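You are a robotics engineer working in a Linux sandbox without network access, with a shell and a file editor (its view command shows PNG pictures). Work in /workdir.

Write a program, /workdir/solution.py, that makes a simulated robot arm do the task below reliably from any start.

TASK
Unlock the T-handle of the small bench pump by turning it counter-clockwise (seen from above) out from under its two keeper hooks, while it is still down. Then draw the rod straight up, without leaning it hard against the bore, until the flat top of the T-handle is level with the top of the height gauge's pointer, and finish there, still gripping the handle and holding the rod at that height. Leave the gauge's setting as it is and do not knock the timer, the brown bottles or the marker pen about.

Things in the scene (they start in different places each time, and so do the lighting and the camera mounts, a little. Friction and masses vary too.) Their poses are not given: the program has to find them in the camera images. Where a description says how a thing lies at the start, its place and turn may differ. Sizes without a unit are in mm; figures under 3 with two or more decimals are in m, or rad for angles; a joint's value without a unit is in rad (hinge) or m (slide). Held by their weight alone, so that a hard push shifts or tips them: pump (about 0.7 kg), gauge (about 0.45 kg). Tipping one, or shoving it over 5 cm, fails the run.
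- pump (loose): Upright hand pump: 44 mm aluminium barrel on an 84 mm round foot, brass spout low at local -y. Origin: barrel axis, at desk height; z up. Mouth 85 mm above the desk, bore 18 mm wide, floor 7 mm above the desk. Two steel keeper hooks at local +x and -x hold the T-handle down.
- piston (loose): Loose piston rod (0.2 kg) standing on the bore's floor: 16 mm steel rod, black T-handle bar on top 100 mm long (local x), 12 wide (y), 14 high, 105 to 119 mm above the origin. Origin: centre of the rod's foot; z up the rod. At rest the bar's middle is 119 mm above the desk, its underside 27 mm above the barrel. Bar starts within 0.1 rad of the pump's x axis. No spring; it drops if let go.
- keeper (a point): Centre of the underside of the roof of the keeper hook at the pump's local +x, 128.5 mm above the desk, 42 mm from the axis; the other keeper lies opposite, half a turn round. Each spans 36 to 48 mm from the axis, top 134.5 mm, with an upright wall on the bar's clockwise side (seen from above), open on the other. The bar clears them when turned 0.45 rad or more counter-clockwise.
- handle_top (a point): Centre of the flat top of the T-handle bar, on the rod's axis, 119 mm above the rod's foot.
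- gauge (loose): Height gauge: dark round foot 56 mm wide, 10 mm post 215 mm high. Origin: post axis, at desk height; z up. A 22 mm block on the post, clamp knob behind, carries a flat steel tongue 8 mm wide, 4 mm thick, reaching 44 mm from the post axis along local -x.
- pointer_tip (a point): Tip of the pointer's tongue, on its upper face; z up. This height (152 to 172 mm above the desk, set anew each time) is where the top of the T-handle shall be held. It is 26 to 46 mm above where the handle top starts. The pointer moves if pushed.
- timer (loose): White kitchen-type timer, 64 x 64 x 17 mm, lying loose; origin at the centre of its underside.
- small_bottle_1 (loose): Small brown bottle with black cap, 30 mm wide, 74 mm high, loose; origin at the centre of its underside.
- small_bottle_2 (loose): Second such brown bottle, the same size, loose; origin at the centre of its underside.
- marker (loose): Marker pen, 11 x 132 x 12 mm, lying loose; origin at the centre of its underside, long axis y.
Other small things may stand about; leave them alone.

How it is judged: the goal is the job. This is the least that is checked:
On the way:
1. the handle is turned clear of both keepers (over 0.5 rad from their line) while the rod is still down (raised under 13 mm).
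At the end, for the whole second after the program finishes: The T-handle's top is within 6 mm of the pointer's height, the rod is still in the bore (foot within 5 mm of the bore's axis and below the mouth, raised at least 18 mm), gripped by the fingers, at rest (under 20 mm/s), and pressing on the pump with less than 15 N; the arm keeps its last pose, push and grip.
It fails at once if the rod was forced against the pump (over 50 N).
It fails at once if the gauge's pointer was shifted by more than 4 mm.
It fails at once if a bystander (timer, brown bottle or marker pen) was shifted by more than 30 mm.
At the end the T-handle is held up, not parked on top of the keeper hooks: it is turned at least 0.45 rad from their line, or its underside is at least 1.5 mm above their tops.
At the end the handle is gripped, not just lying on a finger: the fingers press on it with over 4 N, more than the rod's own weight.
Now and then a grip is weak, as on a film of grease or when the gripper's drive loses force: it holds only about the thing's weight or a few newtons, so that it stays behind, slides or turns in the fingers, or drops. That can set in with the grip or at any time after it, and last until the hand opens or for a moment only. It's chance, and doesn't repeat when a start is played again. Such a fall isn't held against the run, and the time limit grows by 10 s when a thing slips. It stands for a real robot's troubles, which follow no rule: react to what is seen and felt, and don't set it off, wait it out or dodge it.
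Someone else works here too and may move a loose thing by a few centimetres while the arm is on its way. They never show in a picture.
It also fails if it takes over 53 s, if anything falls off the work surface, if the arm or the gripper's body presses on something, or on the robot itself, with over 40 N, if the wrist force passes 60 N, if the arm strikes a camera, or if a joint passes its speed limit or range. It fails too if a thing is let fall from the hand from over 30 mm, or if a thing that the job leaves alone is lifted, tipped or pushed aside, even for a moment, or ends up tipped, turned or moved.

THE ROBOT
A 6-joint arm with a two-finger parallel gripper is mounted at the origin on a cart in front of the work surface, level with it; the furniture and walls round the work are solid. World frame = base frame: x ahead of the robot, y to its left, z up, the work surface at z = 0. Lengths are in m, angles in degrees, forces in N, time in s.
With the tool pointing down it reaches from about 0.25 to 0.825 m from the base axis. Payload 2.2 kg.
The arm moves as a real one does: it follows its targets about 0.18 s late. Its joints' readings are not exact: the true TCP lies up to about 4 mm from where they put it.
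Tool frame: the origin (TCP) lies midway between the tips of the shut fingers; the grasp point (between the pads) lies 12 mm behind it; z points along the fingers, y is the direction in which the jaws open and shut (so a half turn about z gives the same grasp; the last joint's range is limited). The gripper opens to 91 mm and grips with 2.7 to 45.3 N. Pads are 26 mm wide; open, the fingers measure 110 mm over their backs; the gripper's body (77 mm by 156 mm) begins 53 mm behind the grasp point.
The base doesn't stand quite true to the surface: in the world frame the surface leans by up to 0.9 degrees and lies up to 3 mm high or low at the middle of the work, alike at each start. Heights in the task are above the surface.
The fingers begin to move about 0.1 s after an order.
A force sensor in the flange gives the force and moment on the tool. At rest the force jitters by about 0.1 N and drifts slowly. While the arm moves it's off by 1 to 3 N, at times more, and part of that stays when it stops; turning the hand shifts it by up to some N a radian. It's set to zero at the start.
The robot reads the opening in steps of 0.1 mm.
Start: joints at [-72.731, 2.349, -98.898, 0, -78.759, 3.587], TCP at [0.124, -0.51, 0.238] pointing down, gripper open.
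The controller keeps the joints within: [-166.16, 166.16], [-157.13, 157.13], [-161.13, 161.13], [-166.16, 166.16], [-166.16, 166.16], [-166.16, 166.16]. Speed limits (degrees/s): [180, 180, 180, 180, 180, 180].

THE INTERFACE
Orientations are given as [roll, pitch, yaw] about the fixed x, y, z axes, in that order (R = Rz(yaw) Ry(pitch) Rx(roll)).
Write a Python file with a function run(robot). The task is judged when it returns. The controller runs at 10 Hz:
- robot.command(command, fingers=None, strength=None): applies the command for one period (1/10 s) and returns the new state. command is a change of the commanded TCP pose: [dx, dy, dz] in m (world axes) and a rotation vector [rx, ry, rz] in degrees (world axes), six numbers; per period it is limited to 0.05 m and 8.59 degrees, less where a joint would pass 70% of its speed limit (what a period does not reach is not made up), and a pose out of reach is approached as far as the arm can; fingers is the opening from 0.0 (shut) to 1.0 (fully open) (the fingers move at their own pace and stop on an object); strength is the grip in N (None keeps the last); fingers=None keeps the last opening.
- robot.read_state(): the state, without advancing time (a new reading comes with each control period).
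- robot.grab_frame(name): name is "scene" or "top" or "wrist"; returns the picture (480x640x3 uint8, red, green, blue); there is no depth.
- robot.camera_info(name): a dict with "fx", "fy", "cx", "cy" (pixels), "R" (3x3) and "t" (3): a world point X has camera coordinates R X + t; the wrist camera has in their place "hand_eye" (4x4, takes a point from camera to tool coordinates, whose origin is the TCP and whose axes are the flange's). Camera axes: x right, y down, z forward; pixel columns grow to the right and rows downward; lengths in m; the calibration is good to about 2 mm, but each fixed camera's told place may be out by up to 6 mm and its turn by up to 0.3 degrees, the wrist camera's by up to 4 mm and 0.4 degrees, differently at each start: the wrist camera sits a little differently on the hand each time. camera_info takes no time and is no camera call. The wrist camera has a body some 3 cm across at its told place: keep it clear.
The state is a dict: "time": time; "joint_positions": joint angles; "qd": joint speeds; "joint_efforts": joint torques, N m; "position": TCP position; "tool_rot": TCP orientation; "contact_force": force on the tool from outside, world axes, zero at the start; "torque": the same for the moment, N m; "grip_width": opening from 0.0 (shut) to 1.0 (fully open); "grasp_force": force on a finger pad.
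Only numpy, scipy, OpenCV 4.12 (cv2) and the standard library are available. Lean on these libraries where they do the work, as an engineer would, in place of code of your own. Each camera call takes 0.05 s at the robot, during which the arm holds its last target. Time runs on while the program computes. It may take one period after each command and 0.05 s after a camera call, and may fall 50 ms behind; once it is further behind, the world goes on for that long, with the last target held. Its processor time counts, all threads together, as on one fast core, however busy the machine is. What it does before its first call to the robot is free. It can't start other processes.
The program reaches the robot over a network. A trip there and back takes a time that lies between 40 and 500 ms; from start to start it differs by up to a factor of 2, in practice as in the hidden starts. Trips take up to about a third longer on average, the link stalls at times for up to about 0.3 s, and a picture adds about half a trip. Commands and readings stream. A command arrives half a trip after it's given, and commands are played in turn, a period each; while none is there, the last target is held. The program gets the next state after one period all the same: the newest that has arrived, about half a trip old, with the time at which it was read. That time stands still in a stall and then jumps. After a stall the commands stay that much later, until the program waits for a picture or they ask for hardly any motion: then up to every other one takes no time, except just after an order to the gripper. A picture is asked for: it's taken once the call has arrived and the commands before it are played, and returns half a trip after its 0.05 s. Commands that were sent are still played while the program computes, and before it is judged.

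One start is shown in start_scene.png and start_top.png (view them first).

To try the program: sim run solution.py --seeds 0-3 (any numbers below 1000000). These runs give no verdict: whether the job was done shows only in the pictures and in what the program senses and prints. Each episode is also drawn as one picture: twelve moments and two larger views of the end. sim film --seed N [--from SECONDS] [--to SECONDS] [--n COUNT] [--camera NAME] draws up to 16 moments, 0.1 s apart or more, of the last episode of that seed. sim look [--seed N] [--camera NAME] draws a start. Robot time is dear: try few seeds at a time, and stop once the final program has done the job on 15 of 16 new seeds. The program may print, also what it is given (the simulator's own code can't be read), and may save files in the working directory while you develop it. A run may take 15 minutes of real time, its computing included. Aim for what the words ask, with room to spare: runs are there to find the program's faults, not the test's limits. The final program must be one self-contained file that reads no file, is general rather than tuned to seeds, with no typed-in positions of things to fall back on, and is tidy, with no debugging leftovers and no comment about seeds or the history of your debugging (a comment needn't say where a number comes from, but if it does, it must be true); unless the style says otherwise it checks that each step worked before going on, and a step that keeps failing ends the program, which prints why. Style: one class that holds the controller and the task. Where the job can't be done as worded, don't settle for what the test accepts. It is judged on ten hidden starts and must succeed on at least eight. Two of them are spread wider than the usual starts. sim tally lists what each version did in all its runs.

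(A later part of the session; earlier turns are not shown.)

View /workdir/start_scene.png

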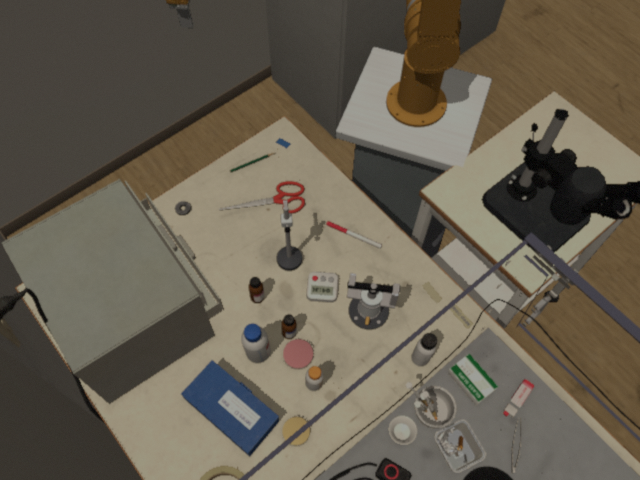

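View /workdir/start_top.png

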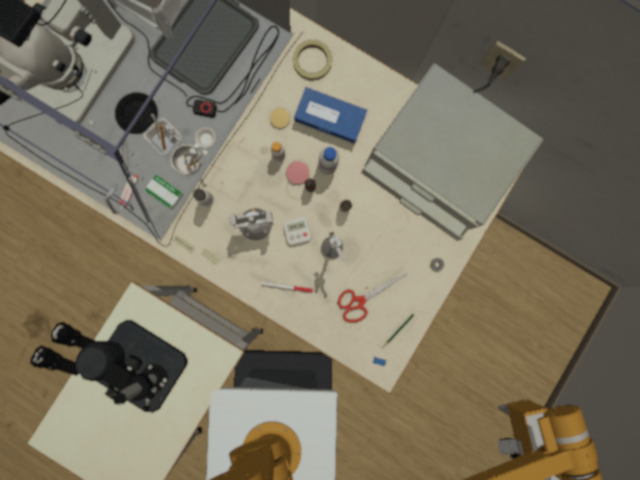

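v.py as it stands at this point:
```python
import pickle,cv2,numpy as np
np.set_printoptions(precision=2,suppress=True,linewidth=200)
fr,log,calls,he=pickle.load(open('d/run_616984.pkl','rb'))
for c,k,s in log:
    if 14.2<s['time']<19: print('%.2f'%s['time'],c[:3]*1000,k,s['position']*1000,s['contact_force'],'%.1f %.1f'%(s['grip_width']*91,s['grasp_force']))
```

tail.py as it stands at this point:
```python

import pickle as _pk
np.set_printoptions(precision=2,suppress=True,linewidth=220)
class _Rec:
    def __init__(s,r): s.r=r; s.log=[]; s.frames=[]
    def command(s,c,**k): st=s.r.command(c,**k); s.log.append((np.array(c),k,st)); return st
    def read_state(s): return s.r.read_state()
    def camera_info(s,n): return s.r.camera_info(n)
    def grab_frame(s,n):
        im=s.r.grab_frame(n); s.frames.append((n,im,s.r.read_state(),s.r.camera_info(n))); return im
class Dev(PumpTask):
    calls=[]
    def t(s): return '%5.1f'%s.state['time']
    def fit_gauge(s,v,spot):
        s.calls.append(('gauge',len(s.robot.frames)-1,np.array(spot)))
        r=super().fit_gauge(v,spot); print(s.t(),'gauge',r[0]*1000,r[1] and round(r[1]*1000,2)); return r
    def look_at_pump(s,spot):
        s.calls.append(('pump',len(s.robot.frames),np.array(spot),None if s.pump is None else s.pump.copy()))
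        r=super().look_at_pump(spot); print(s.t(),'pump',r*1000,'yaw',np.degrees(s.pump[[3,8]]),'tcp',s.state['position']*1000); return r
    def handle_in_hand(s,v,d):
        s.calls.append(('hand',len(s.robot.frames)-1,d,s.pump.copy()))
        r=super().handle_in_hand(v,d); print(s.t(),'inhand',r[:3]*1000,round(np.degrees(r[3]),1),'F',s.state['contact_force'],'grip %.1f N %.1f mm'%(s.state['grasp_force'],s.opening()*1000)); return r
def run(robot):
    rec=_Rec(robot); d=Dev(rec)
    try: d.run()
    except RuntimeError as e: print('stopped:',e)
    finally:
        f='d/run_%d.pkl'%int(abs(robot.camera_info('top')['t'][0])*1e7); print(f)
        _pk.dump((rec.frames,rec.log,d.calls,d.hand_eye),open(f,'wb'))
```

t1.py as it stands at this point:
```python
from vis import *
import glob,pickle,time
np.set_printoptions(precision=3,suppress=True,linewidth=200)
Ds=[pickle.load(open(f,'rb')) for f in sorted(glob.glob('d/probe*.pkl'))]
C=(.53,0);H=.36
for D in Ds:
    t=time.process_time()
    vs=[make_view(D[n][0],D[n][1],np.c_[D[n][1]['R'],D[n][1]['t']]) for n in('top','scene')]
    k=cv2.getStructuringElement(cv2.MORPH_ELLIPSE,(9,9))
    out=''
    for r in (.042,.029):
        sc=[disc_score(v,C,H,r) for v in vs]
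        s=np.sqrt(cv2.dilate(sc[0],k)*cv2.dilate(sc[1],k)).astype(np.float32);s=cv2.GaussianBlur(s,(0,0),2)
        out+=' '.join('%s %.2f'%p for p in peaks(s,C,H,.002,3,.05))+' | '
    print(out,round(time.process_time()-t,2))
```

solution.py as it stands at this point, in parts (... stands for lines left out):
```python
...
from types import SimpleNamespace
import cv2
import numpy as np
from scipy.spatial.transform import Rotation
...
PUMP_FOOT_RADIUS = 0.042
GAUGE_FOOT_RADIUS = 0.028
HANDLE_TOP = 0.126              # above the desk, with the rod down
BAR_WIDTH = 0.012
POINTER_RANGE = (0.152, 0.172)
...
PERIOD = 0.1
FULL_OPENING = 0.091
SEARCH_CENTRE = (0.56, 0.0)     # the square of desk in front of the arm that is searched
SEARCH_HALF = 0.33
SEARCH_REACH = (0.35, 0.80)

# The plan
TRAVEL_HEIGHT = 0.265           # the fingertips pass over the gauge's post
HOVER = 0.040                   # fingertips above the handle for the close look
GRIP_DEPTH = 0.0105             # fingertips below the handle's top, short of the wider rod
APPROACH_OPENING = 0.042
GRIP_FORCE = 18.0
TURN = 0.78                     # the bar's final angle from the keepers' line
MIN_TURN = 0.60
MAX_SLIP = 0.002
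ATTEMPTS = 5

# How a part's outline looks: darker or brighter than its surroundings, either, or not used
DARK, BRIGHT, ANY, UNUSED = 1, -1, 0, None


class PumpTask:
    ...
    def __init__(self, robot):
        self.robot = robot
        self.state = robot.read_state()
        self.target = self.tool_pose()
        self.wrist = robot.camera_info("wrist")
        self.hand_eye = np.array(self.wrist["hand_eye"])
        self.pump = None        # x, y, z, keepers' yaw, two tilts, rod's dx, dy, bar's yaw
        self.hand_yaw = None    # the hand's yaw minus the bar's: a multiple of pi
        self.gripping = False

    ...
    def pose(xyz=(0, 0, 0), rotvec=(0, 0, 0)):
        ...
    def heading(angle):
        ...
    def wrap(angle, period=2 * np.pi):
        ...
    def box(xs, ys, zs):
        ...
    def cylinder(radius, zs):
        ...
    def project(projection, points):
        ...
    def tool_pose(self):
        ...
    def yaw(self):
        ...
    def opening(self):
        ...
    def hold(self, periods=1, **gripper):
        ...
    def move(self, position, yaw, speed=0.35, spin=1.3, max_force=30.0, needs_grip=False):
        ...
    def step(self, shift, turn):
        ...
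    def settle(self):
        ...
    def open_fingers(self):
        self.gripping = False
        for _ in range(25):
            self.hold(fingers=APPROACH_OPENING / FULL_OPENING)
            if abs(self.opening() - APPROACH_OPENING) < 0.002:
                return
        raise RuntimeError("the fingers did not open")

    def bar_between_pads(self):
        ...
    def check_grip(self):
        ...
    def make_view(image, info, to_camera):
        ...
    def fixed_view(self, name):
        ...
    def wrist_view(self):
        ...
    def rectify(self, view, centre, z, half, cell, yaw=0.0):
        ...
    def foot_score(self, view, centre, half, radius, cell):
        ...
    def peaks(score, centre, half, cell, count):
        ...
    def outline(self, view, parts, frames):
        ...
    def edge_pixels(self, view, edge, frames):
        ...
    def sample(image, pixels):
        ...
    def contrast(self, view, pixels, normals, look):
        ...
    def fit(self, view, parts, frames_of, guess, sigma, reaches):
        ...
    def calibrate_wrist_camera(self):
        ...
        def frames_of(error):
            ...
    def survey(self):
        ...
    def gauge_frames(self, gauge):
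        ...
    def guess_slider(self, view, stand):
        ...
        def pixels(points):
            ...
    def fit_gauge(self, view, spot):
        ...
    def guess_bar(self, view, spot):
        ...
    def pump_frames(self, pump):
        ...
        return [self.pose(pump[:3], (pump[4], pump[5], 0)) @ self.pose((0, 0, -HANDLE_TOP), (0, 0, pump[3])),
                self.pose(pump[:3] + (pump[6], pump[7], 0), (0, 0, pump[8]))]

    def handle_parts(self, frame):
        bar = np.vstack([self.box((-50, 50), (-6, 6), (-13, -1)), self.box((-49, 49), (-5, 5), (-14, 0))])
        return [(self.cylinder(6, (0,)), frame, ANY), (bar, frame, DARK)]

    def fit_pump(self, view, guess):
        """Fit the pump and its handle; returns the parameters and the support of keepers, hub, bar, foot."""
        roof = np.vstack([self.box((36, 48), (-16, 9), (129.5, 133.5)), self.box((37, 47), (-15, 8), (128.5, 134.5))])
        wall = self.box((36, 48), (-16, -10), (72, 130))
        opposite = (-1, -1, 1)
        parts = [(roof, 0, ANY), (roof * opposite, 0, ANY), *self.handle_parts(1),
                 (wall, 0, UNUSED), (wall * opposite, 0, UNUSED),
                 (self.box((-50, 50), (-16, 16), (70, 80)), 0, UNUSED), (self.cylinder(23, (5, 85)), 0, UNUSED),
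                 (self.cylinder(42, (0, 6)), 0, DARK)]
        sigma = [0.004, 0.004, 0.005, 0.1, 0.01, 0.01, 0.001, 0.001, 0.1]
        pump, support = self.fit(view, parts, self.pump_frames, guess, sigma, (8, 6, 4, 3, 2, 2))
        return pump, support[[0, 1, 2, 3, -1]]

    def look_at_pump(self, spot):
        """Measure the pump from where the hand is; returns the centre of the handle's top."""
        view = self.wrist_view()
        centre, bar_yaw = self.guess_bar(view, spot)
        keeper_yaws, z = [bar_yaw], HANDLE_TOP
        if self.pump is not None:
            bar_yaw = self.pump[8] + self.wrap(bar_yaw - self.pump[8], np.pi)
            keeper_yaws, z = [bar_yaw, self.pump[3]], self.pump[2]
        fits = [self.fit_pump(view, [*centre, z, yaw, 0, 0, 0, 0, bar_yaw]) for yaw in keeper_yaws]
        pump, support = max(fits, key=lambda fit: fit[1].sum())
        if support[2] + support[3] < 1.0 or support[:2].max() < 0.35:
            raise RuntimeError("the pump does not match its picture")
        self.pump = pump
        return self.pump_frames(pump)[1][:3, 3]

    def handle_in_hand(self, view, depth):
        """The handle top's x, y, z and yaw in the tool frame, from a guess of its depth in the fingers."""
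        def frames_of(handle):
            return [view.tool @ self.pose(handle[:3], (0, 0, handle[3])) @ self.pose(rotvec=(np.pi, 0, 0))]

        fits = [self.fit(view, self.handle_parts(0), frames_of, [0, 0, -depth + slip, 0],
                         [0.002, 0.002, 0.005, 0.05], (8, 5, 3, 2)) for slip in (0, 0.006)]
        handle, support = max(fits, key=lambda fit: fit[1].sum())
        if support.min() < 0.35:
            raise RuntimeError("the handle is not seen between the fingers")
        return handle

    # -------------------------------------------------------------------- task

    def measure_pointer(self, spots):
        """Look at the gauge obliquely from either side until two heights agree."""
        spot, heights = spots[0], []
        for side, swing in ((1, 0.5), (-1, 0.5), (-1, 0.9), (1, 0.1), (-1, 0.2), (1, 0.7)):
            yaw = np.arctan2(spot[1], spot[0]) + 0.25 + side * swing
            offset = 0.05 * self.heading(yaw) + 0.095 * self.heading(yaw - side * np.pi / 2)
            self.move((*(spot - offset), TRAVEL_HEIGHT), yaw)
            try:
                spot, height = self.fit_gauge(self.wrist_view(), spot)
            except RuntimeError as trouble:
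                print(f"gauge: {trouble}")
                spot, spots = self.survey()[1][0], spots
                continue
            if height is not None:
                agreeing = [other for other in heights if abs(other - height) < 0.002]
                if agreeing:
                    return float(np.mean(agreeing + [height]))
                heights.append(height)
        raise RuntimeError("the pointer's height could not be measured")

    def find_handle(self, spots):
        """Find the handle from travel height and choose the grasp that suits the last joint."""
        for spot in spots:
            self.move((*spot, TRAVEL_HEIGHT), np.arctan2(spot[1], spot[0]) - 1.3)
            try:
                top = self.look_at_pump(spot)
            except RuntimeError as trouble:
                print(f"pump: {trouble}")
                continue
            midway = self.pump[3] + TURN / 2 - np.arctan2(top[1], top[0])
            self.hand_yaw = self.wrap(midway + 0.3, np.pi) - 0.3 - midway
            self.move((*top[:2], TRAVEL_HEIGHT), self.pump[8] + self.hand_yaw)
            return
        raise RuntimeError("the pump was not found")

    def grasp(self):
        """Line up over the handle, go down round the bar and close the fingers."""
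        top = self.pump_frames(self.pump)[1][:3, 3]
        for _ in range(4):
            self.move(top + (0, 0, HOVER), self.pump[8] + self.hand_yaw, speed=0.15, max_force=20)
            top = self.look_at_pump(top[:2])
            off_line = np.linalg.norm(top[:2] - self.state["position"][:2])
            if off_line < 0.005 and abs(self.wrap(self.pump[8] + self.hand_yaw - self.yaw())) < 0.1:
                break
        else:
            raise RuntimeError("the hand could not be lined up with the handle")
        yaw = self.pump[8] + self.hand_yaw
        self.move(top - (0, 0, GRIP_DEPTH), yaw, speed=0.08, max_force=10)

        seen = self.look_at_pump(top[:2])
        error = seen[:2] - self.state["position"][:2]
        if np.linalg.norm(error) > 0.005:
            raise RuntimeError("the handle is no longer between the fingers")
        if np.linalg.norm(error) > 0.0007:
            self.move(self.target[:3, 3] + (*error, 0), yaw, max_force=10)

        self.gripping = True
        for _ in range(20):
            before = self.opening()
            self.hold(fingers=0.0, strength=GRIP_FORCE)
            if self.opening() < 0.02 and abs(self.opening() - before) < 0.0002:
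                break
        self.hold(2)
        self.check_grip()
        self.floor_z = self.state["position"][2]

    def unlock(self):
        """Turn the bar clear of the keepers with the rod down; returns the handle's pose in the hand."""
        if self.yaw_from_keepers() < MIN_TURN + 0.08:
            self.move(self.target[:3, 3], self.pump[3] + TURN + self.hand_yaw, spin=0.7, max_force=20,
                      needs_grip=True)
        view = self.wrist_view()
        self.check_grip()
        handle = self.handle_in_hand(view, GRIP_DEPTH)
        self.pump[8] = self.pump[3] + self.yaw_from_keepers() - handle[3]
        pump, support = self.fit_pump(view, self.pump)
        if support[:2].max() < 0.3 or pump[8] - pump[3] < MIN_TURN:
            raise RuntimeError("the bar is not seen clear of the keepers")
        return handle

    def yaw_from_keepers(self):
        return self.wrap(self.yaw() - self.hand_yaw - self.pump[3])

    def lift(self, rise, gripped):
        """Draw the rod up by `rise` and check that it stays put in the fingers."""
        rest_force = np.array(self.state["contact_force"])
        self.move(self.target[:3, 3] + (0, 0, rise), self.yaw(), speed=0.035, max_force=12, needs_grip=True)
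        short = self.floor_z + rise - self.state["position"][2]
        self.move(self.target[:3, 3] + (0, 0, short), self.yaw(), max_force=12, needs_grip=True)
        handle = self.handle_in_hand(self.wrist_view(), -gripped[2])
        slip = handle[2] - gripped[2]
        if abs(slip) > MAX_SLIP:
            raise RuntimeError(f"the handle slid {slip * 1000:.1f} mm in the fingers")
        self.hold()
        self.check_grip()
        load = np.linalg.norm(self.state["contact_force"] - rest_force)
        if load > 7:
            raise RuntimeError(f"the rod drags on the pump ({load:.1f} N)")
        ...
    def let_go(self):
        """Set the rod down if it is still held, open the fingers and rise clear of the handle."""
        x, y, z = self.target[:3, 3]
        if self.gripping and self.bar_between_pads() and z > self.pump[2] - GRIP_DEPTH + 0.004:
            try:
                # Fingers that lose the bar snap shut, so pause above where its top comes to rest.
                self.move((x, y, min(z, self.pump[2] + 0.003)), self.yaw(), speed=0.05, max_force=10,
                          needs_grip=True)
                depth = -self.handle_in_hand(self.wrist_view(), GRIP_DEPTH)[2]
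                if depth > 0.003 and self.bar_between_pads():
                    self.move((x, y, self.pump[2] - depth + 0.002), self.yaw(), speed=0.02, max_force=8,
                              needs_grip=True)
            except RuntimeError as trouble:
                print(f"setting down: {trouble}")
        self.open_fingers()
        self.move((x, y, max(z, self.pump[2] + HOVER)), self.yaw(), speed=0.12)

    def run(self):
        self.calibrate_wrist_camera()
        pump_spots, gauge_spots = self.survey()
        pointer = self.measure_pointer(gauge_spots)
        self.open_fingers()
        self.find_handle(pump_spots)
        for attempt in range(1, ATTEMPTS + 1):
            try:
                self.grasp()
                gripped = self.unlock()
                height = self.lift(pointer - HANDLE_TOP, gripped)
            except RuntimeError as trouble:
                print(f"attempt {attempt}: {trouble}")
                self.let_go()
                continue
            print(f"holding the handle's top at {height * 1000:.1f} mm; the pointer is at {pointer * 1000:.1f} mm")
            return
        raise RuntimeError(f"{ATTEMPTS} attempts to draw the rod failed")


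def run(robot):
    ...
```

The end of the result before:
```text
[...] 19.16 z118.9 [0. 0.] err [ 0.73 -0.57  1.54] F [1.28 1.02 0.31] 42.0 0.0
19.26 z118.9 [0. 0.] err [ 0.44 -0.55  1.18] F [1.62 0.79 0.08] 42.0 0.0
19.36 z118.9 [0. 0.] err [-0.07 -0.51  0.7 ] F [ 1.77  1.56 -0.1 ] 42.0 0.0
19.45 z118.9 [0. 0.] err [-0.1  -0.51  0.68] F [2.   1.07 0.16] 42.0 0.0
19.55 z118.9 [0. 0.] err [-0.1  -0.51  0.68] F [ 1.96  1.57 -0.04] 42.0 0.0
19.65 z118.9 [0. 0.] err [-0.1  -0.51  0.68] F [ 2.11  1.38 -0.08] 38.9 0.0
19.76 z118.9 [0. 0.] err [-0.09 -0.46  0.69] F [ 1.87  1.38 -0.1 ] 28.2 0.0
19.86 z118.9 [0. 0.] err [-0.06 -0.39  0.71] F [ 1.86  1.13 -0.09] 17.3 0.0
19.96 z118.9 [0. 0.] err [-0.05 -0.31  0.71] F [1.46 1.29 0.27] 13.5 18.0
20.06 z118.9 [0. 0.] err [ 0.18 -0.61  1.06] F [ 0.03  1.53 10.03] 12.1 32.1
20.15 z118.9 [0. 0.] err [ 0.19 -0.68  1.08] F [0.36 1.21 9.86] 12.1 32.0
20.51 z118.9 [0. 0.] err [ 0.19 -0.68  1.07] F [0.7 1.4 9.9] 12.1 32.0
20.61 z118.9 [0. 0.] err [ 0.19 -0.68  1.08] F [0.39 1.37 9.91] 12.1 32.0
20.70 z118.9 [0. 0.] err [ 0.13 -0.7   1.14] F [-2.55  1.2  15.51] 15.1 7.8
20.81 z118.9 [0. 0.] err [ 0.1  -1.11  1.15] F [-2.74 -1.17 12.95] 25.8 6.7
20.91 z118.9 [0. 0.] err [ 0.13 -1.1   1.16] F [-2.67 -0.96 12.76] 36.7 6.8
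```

```bash
cd /workdir; cat > ed.py <<'E'
s=open('solution.py').read()
def rep(a,b):
    global s
    assert s.count(a)==1,a
    s=s.replace(a,b)
def between(a,b,new):
    global s
    i=s.index(a);j=s.index(b,i);s=s[:i]+new+s[j:]
rep("GRIP_DEPTH = 0.0105             # fingertips below the handle's top, short of the wider rod","GRIP_DEPTH = 0.005              # pads below the handle's top; the wider rod begins at 7 mm")
rep("MAX_SLIP = 0.002","MAX_SLIP = 0.0015")
rep("        self.gripping = False\n\n    # ---","        self.depth = GRIP_DEPTH\n        self.floor_z = None     # the TCP's height with the rod gripped and down\n\n    # ---")
rep("        self.gripping = False\n        for","        self.floor_z = None\n        for")
rep("< 0.0025\n","< 0.0012\n")
rep("def fit_pump(self, view, guess):","def fit_pump(self, view, guess, height_sigma):")
rep("[0.004, 0.004, 0.005, 0.1, 0.01","[0.004, 0.004, height_sigma, 0.1, 0.01")
rep('''def look_at_pump(self, spot):
        """Measure the pump from where the hand is; returns the centre of the handle's top."""''','''def look_at_pump(self, spot, keep_height=False):
        """Measure the pump from where the hand is; returns the centre of the handle's top.

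        The height comes mainly from the keepers' spacing, so it is kept when the hand hides one.
        """''')
rep("0, 0, 0, 0, bar_yaw]) for yaw in keeper_yaws]","0, 0, 0, 0, bar_yaw], 1e-5 if keep_height else 0.005)\n                for yaw in keeper_yaws]")
rep("for slip in (0, 0.006)]","for slip in (0, 0.004)]")
between("    def measure_pointer","    def yaw_from_keepers",'''    def measure_pointer(self, spots):
        """Look at the gauge obliquely from either side until two heights agree."""
        for spot in spots:
            heights, misses = [], 0
            for side, swing in ((1, 0.5), (-1, 0.5), (-1, 0.9), (1, 0.1), (-1, 0.2), (1, 0.7)):
                yaw = np.arctan2(spot[1], spot[0]) + 0.25 + side * swing
                offset = 0.05 * self.heading(yaw) + 0.095 * self.heading(yaw - side * np.pi / 2)
                self.move((*(spot - offset), TRAVEL_HEIGHT), yaw)
                try:
                    spot, height = self.fit_gauge(self.wrist_view(), spot)
                except RuntimeError as trouble:
                    print(f"gauge: {trouble}")
                    misses += 1
                    if misses == 2:
                        break
                    continue
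                if height is not None:
                    agreeing = [other for other in heights if abs(other - height) < 0.002]
                    if agreeing:
                        return float(np.mean(agreeing + [height]))
                    heights.append(height)
        raise RuntimeError("the pointer's height could not be measured")

    def find_handle(self, spots):
        """Find the handle from travel height and go over it, turned to suit the last joint."""
        for spot in spots:
            azimuth = np.arctan2(spot[1], spot[0])
            self.move((*(spot - 0.05 * self.heading(azimuth - 0.5)), TRAVEL_HEIGHT), azimuth - 0.5)
            try:
                top = self.look_at_pump(spot, keep_height=self.pump is not None)
            except RuntimeError as trouble:
                print(f"pump: {trouble}")
                continue
            middle = azimuth - 0.95
            self.hand_yaw = middle + self.wrap(self.pump[3] - middle, np.pi) - self.pump[3]
            self.move((*top[:2], TRAVEL_HEIGHT), self.pump[8] + self.hand_yaw)
            return top
        raise RuntimeError("the pump was not found")

    def line_up(self):
        """Hover over the handle until a fresh picture shows it right below the fingers."""
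        top = self.pump_frames(self.pump)[1][:3, 3]
        for _ in range(4):
            self.move(top + (0, 0, HOVER), self.pump[8] + self.hand_yaw, speed=0.15)
            try:
                top = self.look_at_pump(top[:2], keep_height=abs(self.yaw_from_keepers()) > 0.3)
            except RuntimeError as trouble:
                print(f"pump: {trouble}")
                top = self.find_handle([top[:2]])
                continue
            off_line = np.linalg.norm(top[:2] - self.state["position"][:2])
            if off_line < 0.005 and abs(self.wrap(self.pump[8] + self.hand_yaw - self.yaw())) < 0.1:
                return top
        raise RuntimeError("the hand could not be lined up with the handle")

    def grasp(self, top):
        """Go down round the bar, centre on it and close the fingers."""
        yaw = self.pump[8] + self.hand_yaw
        self.move(top - (0, 0, self.depth), yaw, speed=0.07, max_force=10)
        error = self.look_at_pump(top[:2], keep_height=True) - (0, 0, self.depth) - self.state["position"]
        if np.linalg.norm(error) > 0.005:
            raise RuntimeError("the handle is no longer between the fingers")
        if np.linalg.norm(error) > 0.0012:
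            self.move(self.target[:3, 3] + 0.6 * error, yaw, max_force=10)

        free_force = self.state["contact_force"][2]
        for _ in range(20):
            before = self.opening()
            self.hold(fingers=0.0, strength=GRIP_FORCE)
            if self.opening() < 0.02 and abs(self.opening() - before) < 0.0002:
                break
        self.hold(2)
        if self.opening() > BAR_WIDTH + 0.0012 or self.state["contact_force"][2] - free_force > 6:
            self.depth = max(self.depth - 0.001, 0.003)
            raise RuntimeError("the pads caught the rod instead of the bar")
        self.check_grip()
        self.floor_z = self.state["position"][2]

    def unlock(self):
        """Turn the bar clear of the keepers with the rod down; returns the handle's pose in the hand."""
        if self.yaw_from_keepers() < MIN_TURN + 0.08:
            self.move(self.target[:3, 3], self.pump[3] + TURN + self.hand_yaw, spin=0.7, max_force=25,
                      needs_grip=True)
        self.pump[8] = self.pump[3] + self.yaw_from_keepers()
        view = self.wrist_view()
        self.check_grip()
        handle = self.handle_in_hand(view, self.depth)
        pump, support = self.fit_pump(view, self.pump, 1e-5)
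        if support[:2].max() < 0.3 or pump[8] - pump[3] < MIN_TURN:
            raise RuntimeError("the bar is not seen clear of the keepers")
        return handle

''')
rep("if self.gripping and self.bar_between_pads() and z > self.pump[2] - GRIP_DEPTH + 0.004:","if self.floor_z is not None and z > self.floor_z + 0.003 and self.bar_between_pads():")
between("            try:\n                # Fingers","            except",'''            try:
                # Fingers that lose the bar snap shut, so they stay above where its top comes to rest.
                self.move((x, y, min(z, self.pump[2] + 0.003)), self.yaw(), speed=0.05, max_force=10,
                          needs_grip=True)
''')
rep('"""Set the rod down if it is still held, open','"""Lower the rod if it is still held, open')
rep("self.grasp()\n","self.grasp(self.line_up())\n")
open('solution.py','w').write(s)
s=open('tail.py').read()
s=s.replace("def look_at_pump(s,spot):","def look_at_pump(s,spot,keep_height=False):").replace("look_at_pump(spot)","look_at_pump(spot,keep_height)").replace("else s.pump.copy()))","else s.pump.copy(),keep_height))")
open('tail.py','w').write(s)
E
python3 ed.py; cat solution.py tail.py > dev.py; sim run dev.py --seeds 2-5
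```

```text
seed 2: ran (42.57 s, 0.97 s of it while the program computed)
  peaks (forces smoothed over 0.04 s; joint_speed as a share of its limit): {'wrist_N': 7.86, 'joint_speed': 0.39}
  printed:
      4.2 gauge [563.39 -67.77] 163.74
      6.4 gauge [561.95 -66.56] 164.34
      9.0 pump [545.8   46.11 125.7 ] yaw [63.39 63.64] tcp [502.35  65.51 265.83]
     13.5 pump [546.5   47.1  125.79] yaw [63.12 63.26] tcp [545.94  45.73 166.65]
    attempt 1: the pump does not match its picture
     17.8 pump [546.15  46.49 127.33] yaw [62.32 63.18] tcp [546.55  46.84 166.6 ]
    attempt 2: the pump does not match its picture
     21.9 pump [546.12  46.45 127.47] yaw [62.35 63.15] tcp [546.21  46.12 168.13]
     23.8 pump [546.17  46.43 127.47] yaw [62.18 63.03] tcp [546.23  46.13 123.39]
     27.3 inhand [-2.39 -0.01  0.32] -0.2 F [-0.6  -0.49  8.2 ] grip 18.0 N 11.6 mm
     30.5 inhand [-2.04  0.1  -0.46] -0.2 F [-2.1  -0.49 -2.13] grip 18.0 N 11.6 mm
    attempt 3: the rod drags on the pump (10.7 N)
     34.7 pump [547.13  46.48 127.47] yaw [ 63.55 106.16] tcp [546.21  46.38 168.3 ]
     36.6 pump [547.13  46.46 127.47] yaw [ 63.66 106.  ] tcp [547.26  46.08 123.39]
     37.8 inhand [-2.28  0.01 -0.  ] -0.1 F [-0.18  0.03  0.02] grip 18.0 N 11.6 mm
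     41.0 inhand [-1.94  0.12 -0.82] -0.1 F [-1.97  0.12 -2.64] grip 18.0 N 11.6 mm
    holding the handle's top at 164.9 mm; the pointer is at 164.0 mm
    d/run_562514.pkl
seed 3: stopped at 53.00 s: out of time (53.0 s, 0.98 s of it while the program computed)
  peaks (forces smoothed over 0.04 s; joint_speed as a share of its limit): {'wrist_N': 5.28, 'joint_speed': 0.32}
  printed:
      4.1 gauge [552.78  -3.76] 163.9
      6.0 gauge [551.09  -2.03] 163.77
      8.2 pump [ 530.22 -219.26  127.04] yaw [96.72 97.59] tcp [ 499.25 -185.09  265.91]
     11.3 pump [ 530.   -218.82  127.15] yaw [96.79 97.15] tcp [ 530.27 -220.08  168.14]
     13.0 pump [ 529.92 -218.71  127.15] yaw [96.4  97.22] tcp [ 529.87 -219.92  123.13]
     17.2 inhand [ 0.78  0.24 -5.78] -0.3 F [-3.31 -0.83  4.46] grip 18.1 N 11.8 mm
     20.2 inhand [-0.79 -0.07 -2.01] -0.2 F [-2.53  1.43 -2.59] grip 18.0 N 11.8 mm
    attempt 1: the handle slid 3.8 mm in the fingers
     24.2 pump [ 531.58 -219.19  127.15] yaw [ 97.1  141.21] tcp [ 530.21 -218.58  168.1 ]
     26.0 pump [ 531.42 -219.05  127.15] yaw [ 97.58 141.14] tcp [ 531.67 -219.69  123.09]
     27.0 inhand [-0.06  0.24 -5.11] -0.3 F [-1.09  0.47 -0.23] grip 18.0 N 11.8 mm
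     30.1 inhand [-0.86  0.1  -3.09] -0.3 F [-1.79  0.79 -2.6 ] grip 18.0 N 11.8 mm
    attempt 2: the handle slid 2.0 mm in the fingers
     34.0 pump [ 532.77 -219.73  127.15] yaw [ 97.26 141.21] tcp [ 531.66 -219.5   168.18]
     35.7 pump [ 532.59 -219.56  127.15] yaw [ 97.95 141.09] tcp [ 532.89 -220.12  123.09]
     36.8 inhand [-0.01  0.25 -5.21] -0.4 F [-0.87  0.34  0.23] grip 18.0 N 11.8 mm
     39.9 inhand [-0.91  0.08 -3.02] -0.3 F [-1.93  1.12 -2.6 ] grip 18.0 N 11.8 mm
    attempt 3: the handle slid 2.2 mm in the fingers
     43.9 pump [ 533.84 -220.54  127.15] yaw [ 97.41 141.01] tcp [ 532.91 -219.87  168.2 ]
     45.6 pump [ 533.52 -220.54  127.15] yaw [ 97.9  141.01] tcp [ 534.   -220.9   123.12]
     46.7 inhand [-0.25  0.21 -4.74] -0.3 F [-1.05  0.17 -0.08] grip 18.0 N 11.8 mm
     49.8 inhand [-0.94  0.08 -2.98] -0.3 F [-2.33  1.05 -2.44] grip 18.0 N 11.8 mm
    attempt 4: the handle slid 1.8 mm in the fingers
seed 4: ran (47.63 s, 0.88 s of it while the program computed)
  peaks (forces smoothed over 0.04 s; joint_speed as a share of its limit): {'wrist_N': 17.2, 'joint_speed': 0.4}
  printed:
      3.2 gauge [ 535.98 -244.43] 168.06
      5.4 gauge [ 535.1  -242.41] 168.31
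      8.6 pump [668.64  77.72 127.87] yaw [62.41 62.99] tcp [617.76  92.45 265.9 ]
     12.8 pump [669.56  78.96 124.46] yaw [62.42 62.84] tcp [668.87  77.13 168.98]
     14.7 pump [669.78  79.38 124.46] yaw [61.86 62.82] tcp [669.65  78.65 120.35]
     18.0 inhand [ 0.23  0.2  -5.53] -0.3 F [-3.26 -0.26  9.33] grip 25.6 N 11.9 mm
    attempt 1: the hand met an unexpected force
     22.4 pump [671.28  79.75 124.46] yaw [ 62.06 106.76] tcp [669.91  78.87 165.59]
     24.1 pump [671.17  80.19 124.46] yaw [ 61.79 106.7 ] tcp [671.45  79.15 120.44]
     26.1 inhand [ 0.26 -0.1  -5.4 ] -0.5 F [-0.58 -0.39  6.12] grip 35.1 N 12.1 mm
     29.3 inhand [ 1.42  0.31 -7.14] -0.4 F [-0.86 -1.04 -2.87] grip 23.2 N 11.9 mm
    attempt 2: the handle slid -1.7 mm in the fingers
     33.2 pump [672.42  80.17 124.46] yaw [ 65.17 106.73] tcp [671.24  79.92 165.3 ]
     35.0 pump [672.25  80.69 124.46] yaw [ 64.61 106.66] tcp [672.6   79.52 120.45]
    attempt 3: the pads caught the rod instead of the bar
     39.4 pump [674.3   81.21 124.46] yaw [ 64.84 105.37] tcp [672.32  80.54 165.59]
     41.0 pump [674.28  81.6  124.46] yaw [ 64.53 105.33] tcp [674.43  80.91 121.46]
     42.9 inhand [ 0.8   0.28 -6.42] -0.4 F [ 1.03 -0.58  2.96] grip 18.7 N 11.9 mm
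     46.1 inhand [ 0.37  0.22 -5.4 ] -0.3 F [-1.13 -0.03 -2.73] grip 18.3 N 11.9 mm
    holding the handle's top at 167.2 mm; the pointer is at 168.2 mm
    d/run_645315.pkl
seed 5: ran (53.57 s, 0.85 s of it while the program computed)
  peaks (forces smoothed over 0.04 s; joint_speed as a share of its limit): {'wrist_N': 10.06, 'joint_speed': 0.38}
  printed:
      4.8 gauge [472.49 140.44] 171.1
      6.8 gauge [470.57 141.61] 172.19
      9.5 pump [ 452.99 -100.9   126.19] yaw [74.05 76.81] tcp [417.2  -73.19 265.45]
     13.4 pump [453.58 -99.52 124.71] yaw [76.38 76.82] tcp [ 453.14 -101.31  167.13]
     15.2 pump [453.79 -99.05 124.71] yaw [74.64 76.71] tcp [453.71 -99.89 120.62]
    attempt 1: the pads caught the rod instead of the bar
     19.8 pump [453.94 -99.61 124.77] yaw [76.34 76.86] tcp [453.89 -99.44 165.67]
     21.5 pump [454.06 -99.24 124.77] yaw [75.15 76.83] tcp [454.19 -99.47 121.71]
     24.9 inhand [-0.44  0.2  -4.11] -0.2 F [-2.07 -0.87  5.82] grip 18.3 N 11.8 mm
     28.5 inhand [ 0.2   0.32 -5.07] -0.2 F [-0.78 -0.77 -2.76] grip 18.0 N 11.8 mm
    attempt 2: the rod drags on the pump (8.6 N)
     33.0 pump [453.85 -99.54 124.77] yaw [ 76.35 119.91] tcp [ 454.66 -100.02  167.12]
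     34.9 pump [453.36 -99.03 124.77] yaw [ 76.02 119.87] tcp [454.   -99.91 121.7 ]
     36.9 inhand [ 0.36  0.2  -5.04] -0.3 F [-0.36 -0.62  3.28] grip 19.7 N 11.8 mm
     40.5 inhand [ 1.15  0.36 -6.66] -0.3 F [-1.78 -0.1  -2.66] grip 19.5 N 11.8 mm
    attempt 3: the handle slid -1.6 mm in the fingers
     44.7 pump [454.63 -99.69 124.77] yaw [ 76.65 119.97] tcp [453.46 -99.35 166.34]
     46.5 pump [454.36 -99.22 124.77] yaw [ 75.6 119.9] tcp [ 454.74 -100.23  121.71]
     48.5 inhand [ 0.09  0.26 -5.58] -0.3 F [-0.68 -1.42  1.7 ] grip 18.4 N 11.8 mm
     52.0 inhand [-0.27  0.22 -4.75] -0.2 F [-2.07 -0.34 -3.31] grip 18.3 N 11.8 mm
    holding the handle's top at 170.9 mm; the pointer is at 171.6 mm
    d/run_653358.pkl
seed 2 drawn, picture: /workdir/pics/film_23_2.png
seed 3 drawn, picture: /workdir/pics/film_23_3.png
seed 4 drawn, picture: /workdir/pics/film_23_4.png
seed 5 drawn, picture: /workdir/pics/film_23_5.png
4 run
```

```bash
cd /workdir; cat > rp.py <<'E'
import pickle,sys,numpy as np,cv2,importlib
import solution as S
np.set_printoptions(precision=2,suppress=True,linewidth=220)
class Fake:
    def __init__(s,fr): s.fr=fr; s.i=0
    def read_state(s): return s.fr[s.i][2]
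    def camera_info(s,n): return [f[3] for f in s.fr if f[0]==n][0]
    def grab_frame(s,n): return s.fr[s.i][1]
class R(S.PumpTask):
    def __init__(s,f):
        s.fr,s.log,s.calls,he=pickle.load(open(f,'rb')); super().__init__(Fake(s.fr)); s.fits=[]; s.calibrate_wrist_camera()
    def at(s,i): s.robot.i=i; s.fits=[]; return s.wrist_view()
    def fit(s,view,parts,fo,*a,**k):
        p,sup=super().fit(view,parts,fo,*a,**k); s.fits.append((view,parts,fo,p,sup)); return p,sup
    def best(s): n=len(s.fits[-1][1]); return max([f for f in s.fits if len(f[1])==n],key=lambda f:f[4].sum())
    def draw(s,size=475,txt=''):
        view,parts,fo,p,sup=s.best(); e=s.outline(view,parts,fo(p)); uv=s.edge_pixels(view,e,fo(p))
        lo=uv.min(0)-12; k=size/(uv.max(0)+12-lo).max(); lo-=(size/k-(uv.max(0)+12-lo))/2
        im=cv2.warpAffine(((s.fr[s.robot.i][1][:,:,::-1]/255.)**.55*255).astype('uint8'),np.array([[k,0,-lo[0]*k],[0,k,-lo[1]*k]]),(size,size),flags=cv2.INTER_CUBIC)
        for q in (uv-lo)*k: im[int(round(q[1]))%size,int(round(q[0]))%size]=(0,255,0); im[int(round(q[1])+1)%size,int(round(q[0]))%size]=(0,255,0)
        cv2.putText(im,txt,(3,14),0,.5,(0,0,255),1); return im
def sheet(ims,n=4,f='m.png'):
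    ims=list(ims)
    while len(ims)%n: ims.append(ims[0]*0)
    cv2.imwrite(f,np.vstack([np.hstack(ims[i:i+n]) for i in range(0,len(ims),n)]))
E
cat > v.py <<'E'
from rp import *
A=[];B=[]
for f in ('562514','645315','653358'):
    r=R(f'd/run_{f}.pkl'); n=0
    for c in r.calls:
        if c[0]=='pump' and n<5:
            n+=1
            r.at(c[1]); r.pump=c[3]
            try: t=r.look_at_pump(c[2],c[4])*1000
            except RuntimeError as e: t=e
            print(f,c[1],t,r.best()[4])
            if n<4: A.append(r.draw(630,txt=str(t)))
    for c in [c for c in r.calls if c[0]=='hand'][:2]:
        h=r.handle_in_hand(r.at(c[1]),c[2]); B.append(r.draw(630,txt=str(h*1000)+str(r.best()[4])))
sheet(A,3);sheet(B,3,'m2.png')
E
python3 v.py
```

View /workdir/m.png

View /workdir/m2.png

```text
562514 5 [545.8   46.11 125.7 ] [0.7  0.73 0.97 0.97 0.   0.   0.   0.   0.97]
562514 6 [546.5   47.1  125.79] [0.6  0.32 0.8  0.73 0.   0.   0.   0.   0.95]
562514 7 the pump does not match its picture [0.78 0.28 0.25 0.4  0.   0.   0.   0.   0.98]
562514 8 [546.15  46.49 127.33] [0.68 0.76 0.83 0.71 0.   0.   0.   0.   0.97]
562514 9 the pump does not match its picture [0.8  0.26 0.36 0.54 0.   0.   0.   0.   0.93]
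645315 5 [668.64  77.72 127.87] [0.73 0.87 0.9  0.95 0.   0.   0.   0.   0.99]
645315 6 [669.56  78.96 124.46] [0.51 0.66 0.76 0.85 0.   0.   0.   0.   1.  ]
645315 7 [669.78  79.38 124.46] [0.   0.73 0.85 0.74 0.   0.   0.   0.   0.99]
645315 9 [671.28  79.75 124.46] [0.39 0.55 0.78 0.87 0.   0.   0.   0.   0.98]
645315 10 [671.17  80.19 124.46] [0.18 0.72 0.87 0.79 0.   0.   0.   0.   0.93]
653358 5 [ 452.99 -100.9   126.19] [0.45 0.83 0.87 0.9  0.   0.   0.   0.   0.99]
653358 6 [453.58 -99.52 124.71] [0.24 0.59 0.85 0.83 0.   0.   0.   0.   1.  ]
653358 7 [453.79 -99.05 124.71] [0.   0.62 0.83 0.76 0.   0.   0.   0.   1.  ]
653358 8 [453.94 -99.61 124.77] [0.28 0.54 0.88 0.84 0.   0.   0.   0.   1.  ]
653358 9 [454.06 -99.24 124.77] [1.   0.56 0.79 0.74 0.   0.   0.   0.   1.  ]
```

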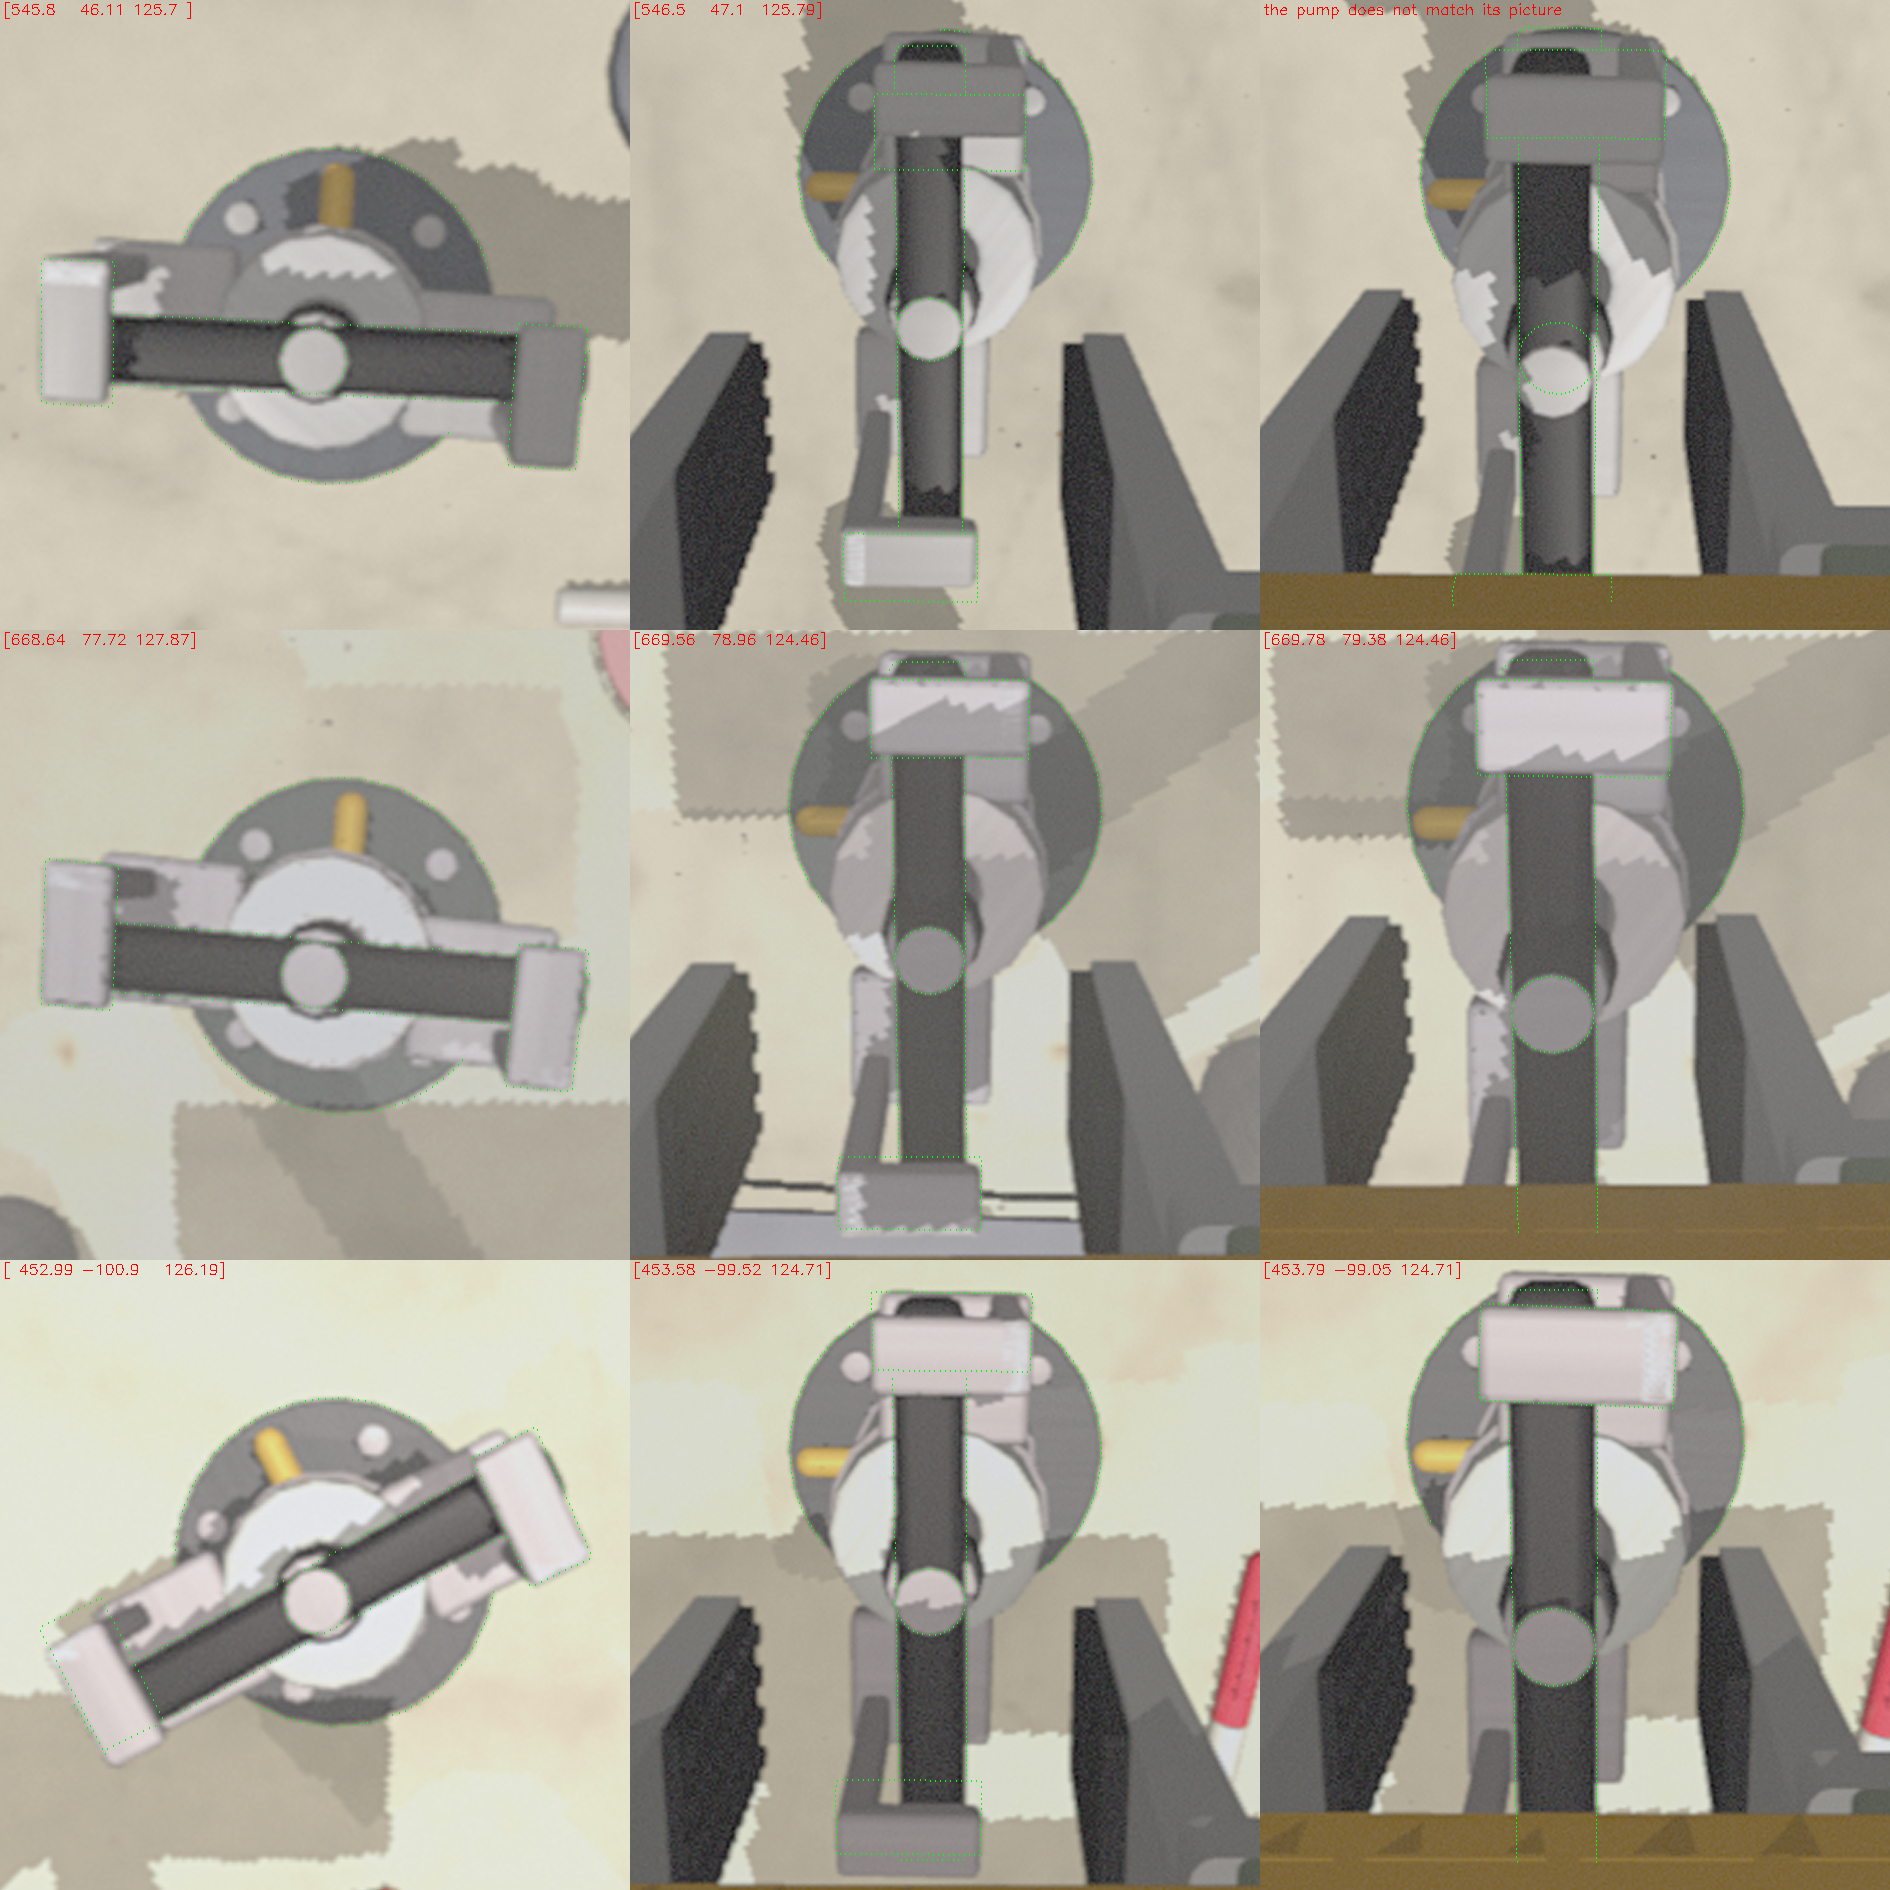

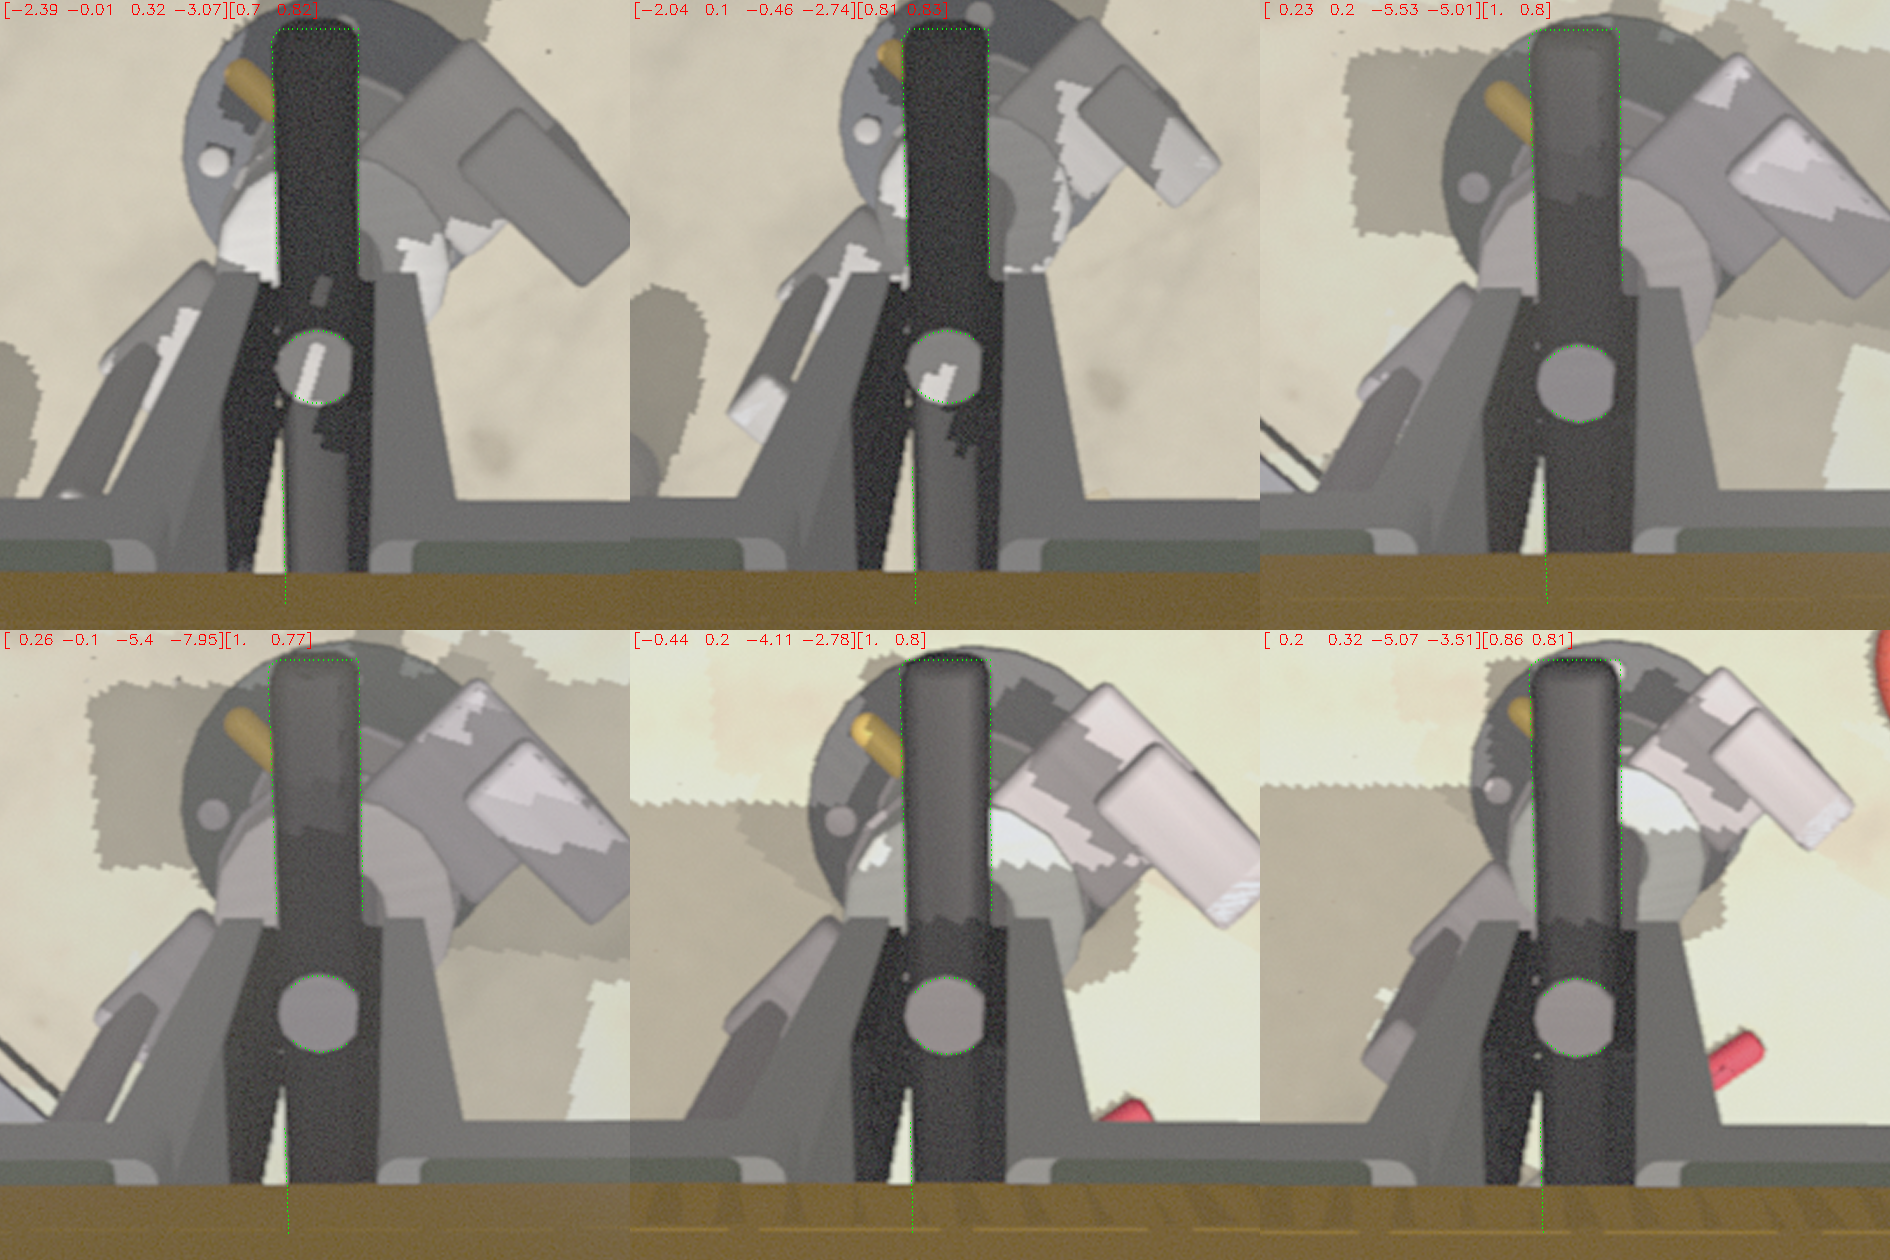

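```bash
cd /workdir; cat > v.py <<'E'
from rp import *
import glob
A=[];b=[]
for f in sorted(glob.glob('d/probe*.pkl')):
    D=pickle.load(open(f,'rb')); st=D.get('s') or st0
    st0=st
    t=S.PumpTask(Fake([('wrist',D['wrist'][0],st,D['wrist'][1])])); t.calibrate_wrist_camera()
    im=D['wrist'][0][:,280:360].astype(float).mean(1); d=np.diff(im[:,0]-im[:,2]); row=360+d[360:450].argmax()+.5
    c=D['wrist'][1]; ray=t.hand_eye[:3,:3]@[0,(row-c['cy'])/c['fy'],1]; o=t.hand_eye[:3,3]
    print(row,[round((o[0]+ray[0]/ray[2]*(z-o[2]))*1000,1) for z in (-.065,-.08,-.095,-.11)])
E
sed -i "s/D.get('s') or st0/D.get('s') or pickle.load(open('d\/probe_681018.pkl','rb'))['s']/" v.py; python3 v.py
```

```text
422.5 [np.float64(8.4), np.float64(19.2), np.float64(30.0), np.float64(40.8)]
416.5 [np.float64(8.2), np.float64(18.8), np.float64(29.4), np.float64(39.9)]
420.5 [np.float64(8.3), np.float64(19.1), np.float64(29.8), np.float64(40.5)]
413.5 [np.float64(8.3), np.float64(18.8), np.float64(29.2), np.float64(39.6)]
391.5 [np.float64(10.0), np.float64(19.5), np.float64(29.0), np.float64(38.4)]
386.5 [np.float64(10.1), np.float64(19.4), np.float64(28.7), np.float64(37.9)]
411.5 [np.float64(9.0), np.float64(19.3), np.float64(29.7), np.float64(40.0)]
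417.5 [np.float64(8.5), np.float64(19.1), np.float64(29.7), np.float64(40.3)]
415.5 [np.float64(8.6), np.float64(19.1), np.float64(29.6), np.float64(40.1)]
418.5 [np.float64(8.4), np.float64(19.0), np.float64(29.7), np.float64(40.3)]
412.5 [np.float64(8.7), np.float64(19.1), np.float64(29.5), np.float64(39.9)]
409.5 [np.float64(9.3), np.float64(19.5), np.float64(29.8), np.float64(40.0)]
409.5 [np.float64(9.0), np.float64(19.2), np.float64(29.5), np.float64(39.7)]
418.5 [np.float64(8.6), np.float64(19.2), np.float64(29.8), np.float64(40.4)]
```

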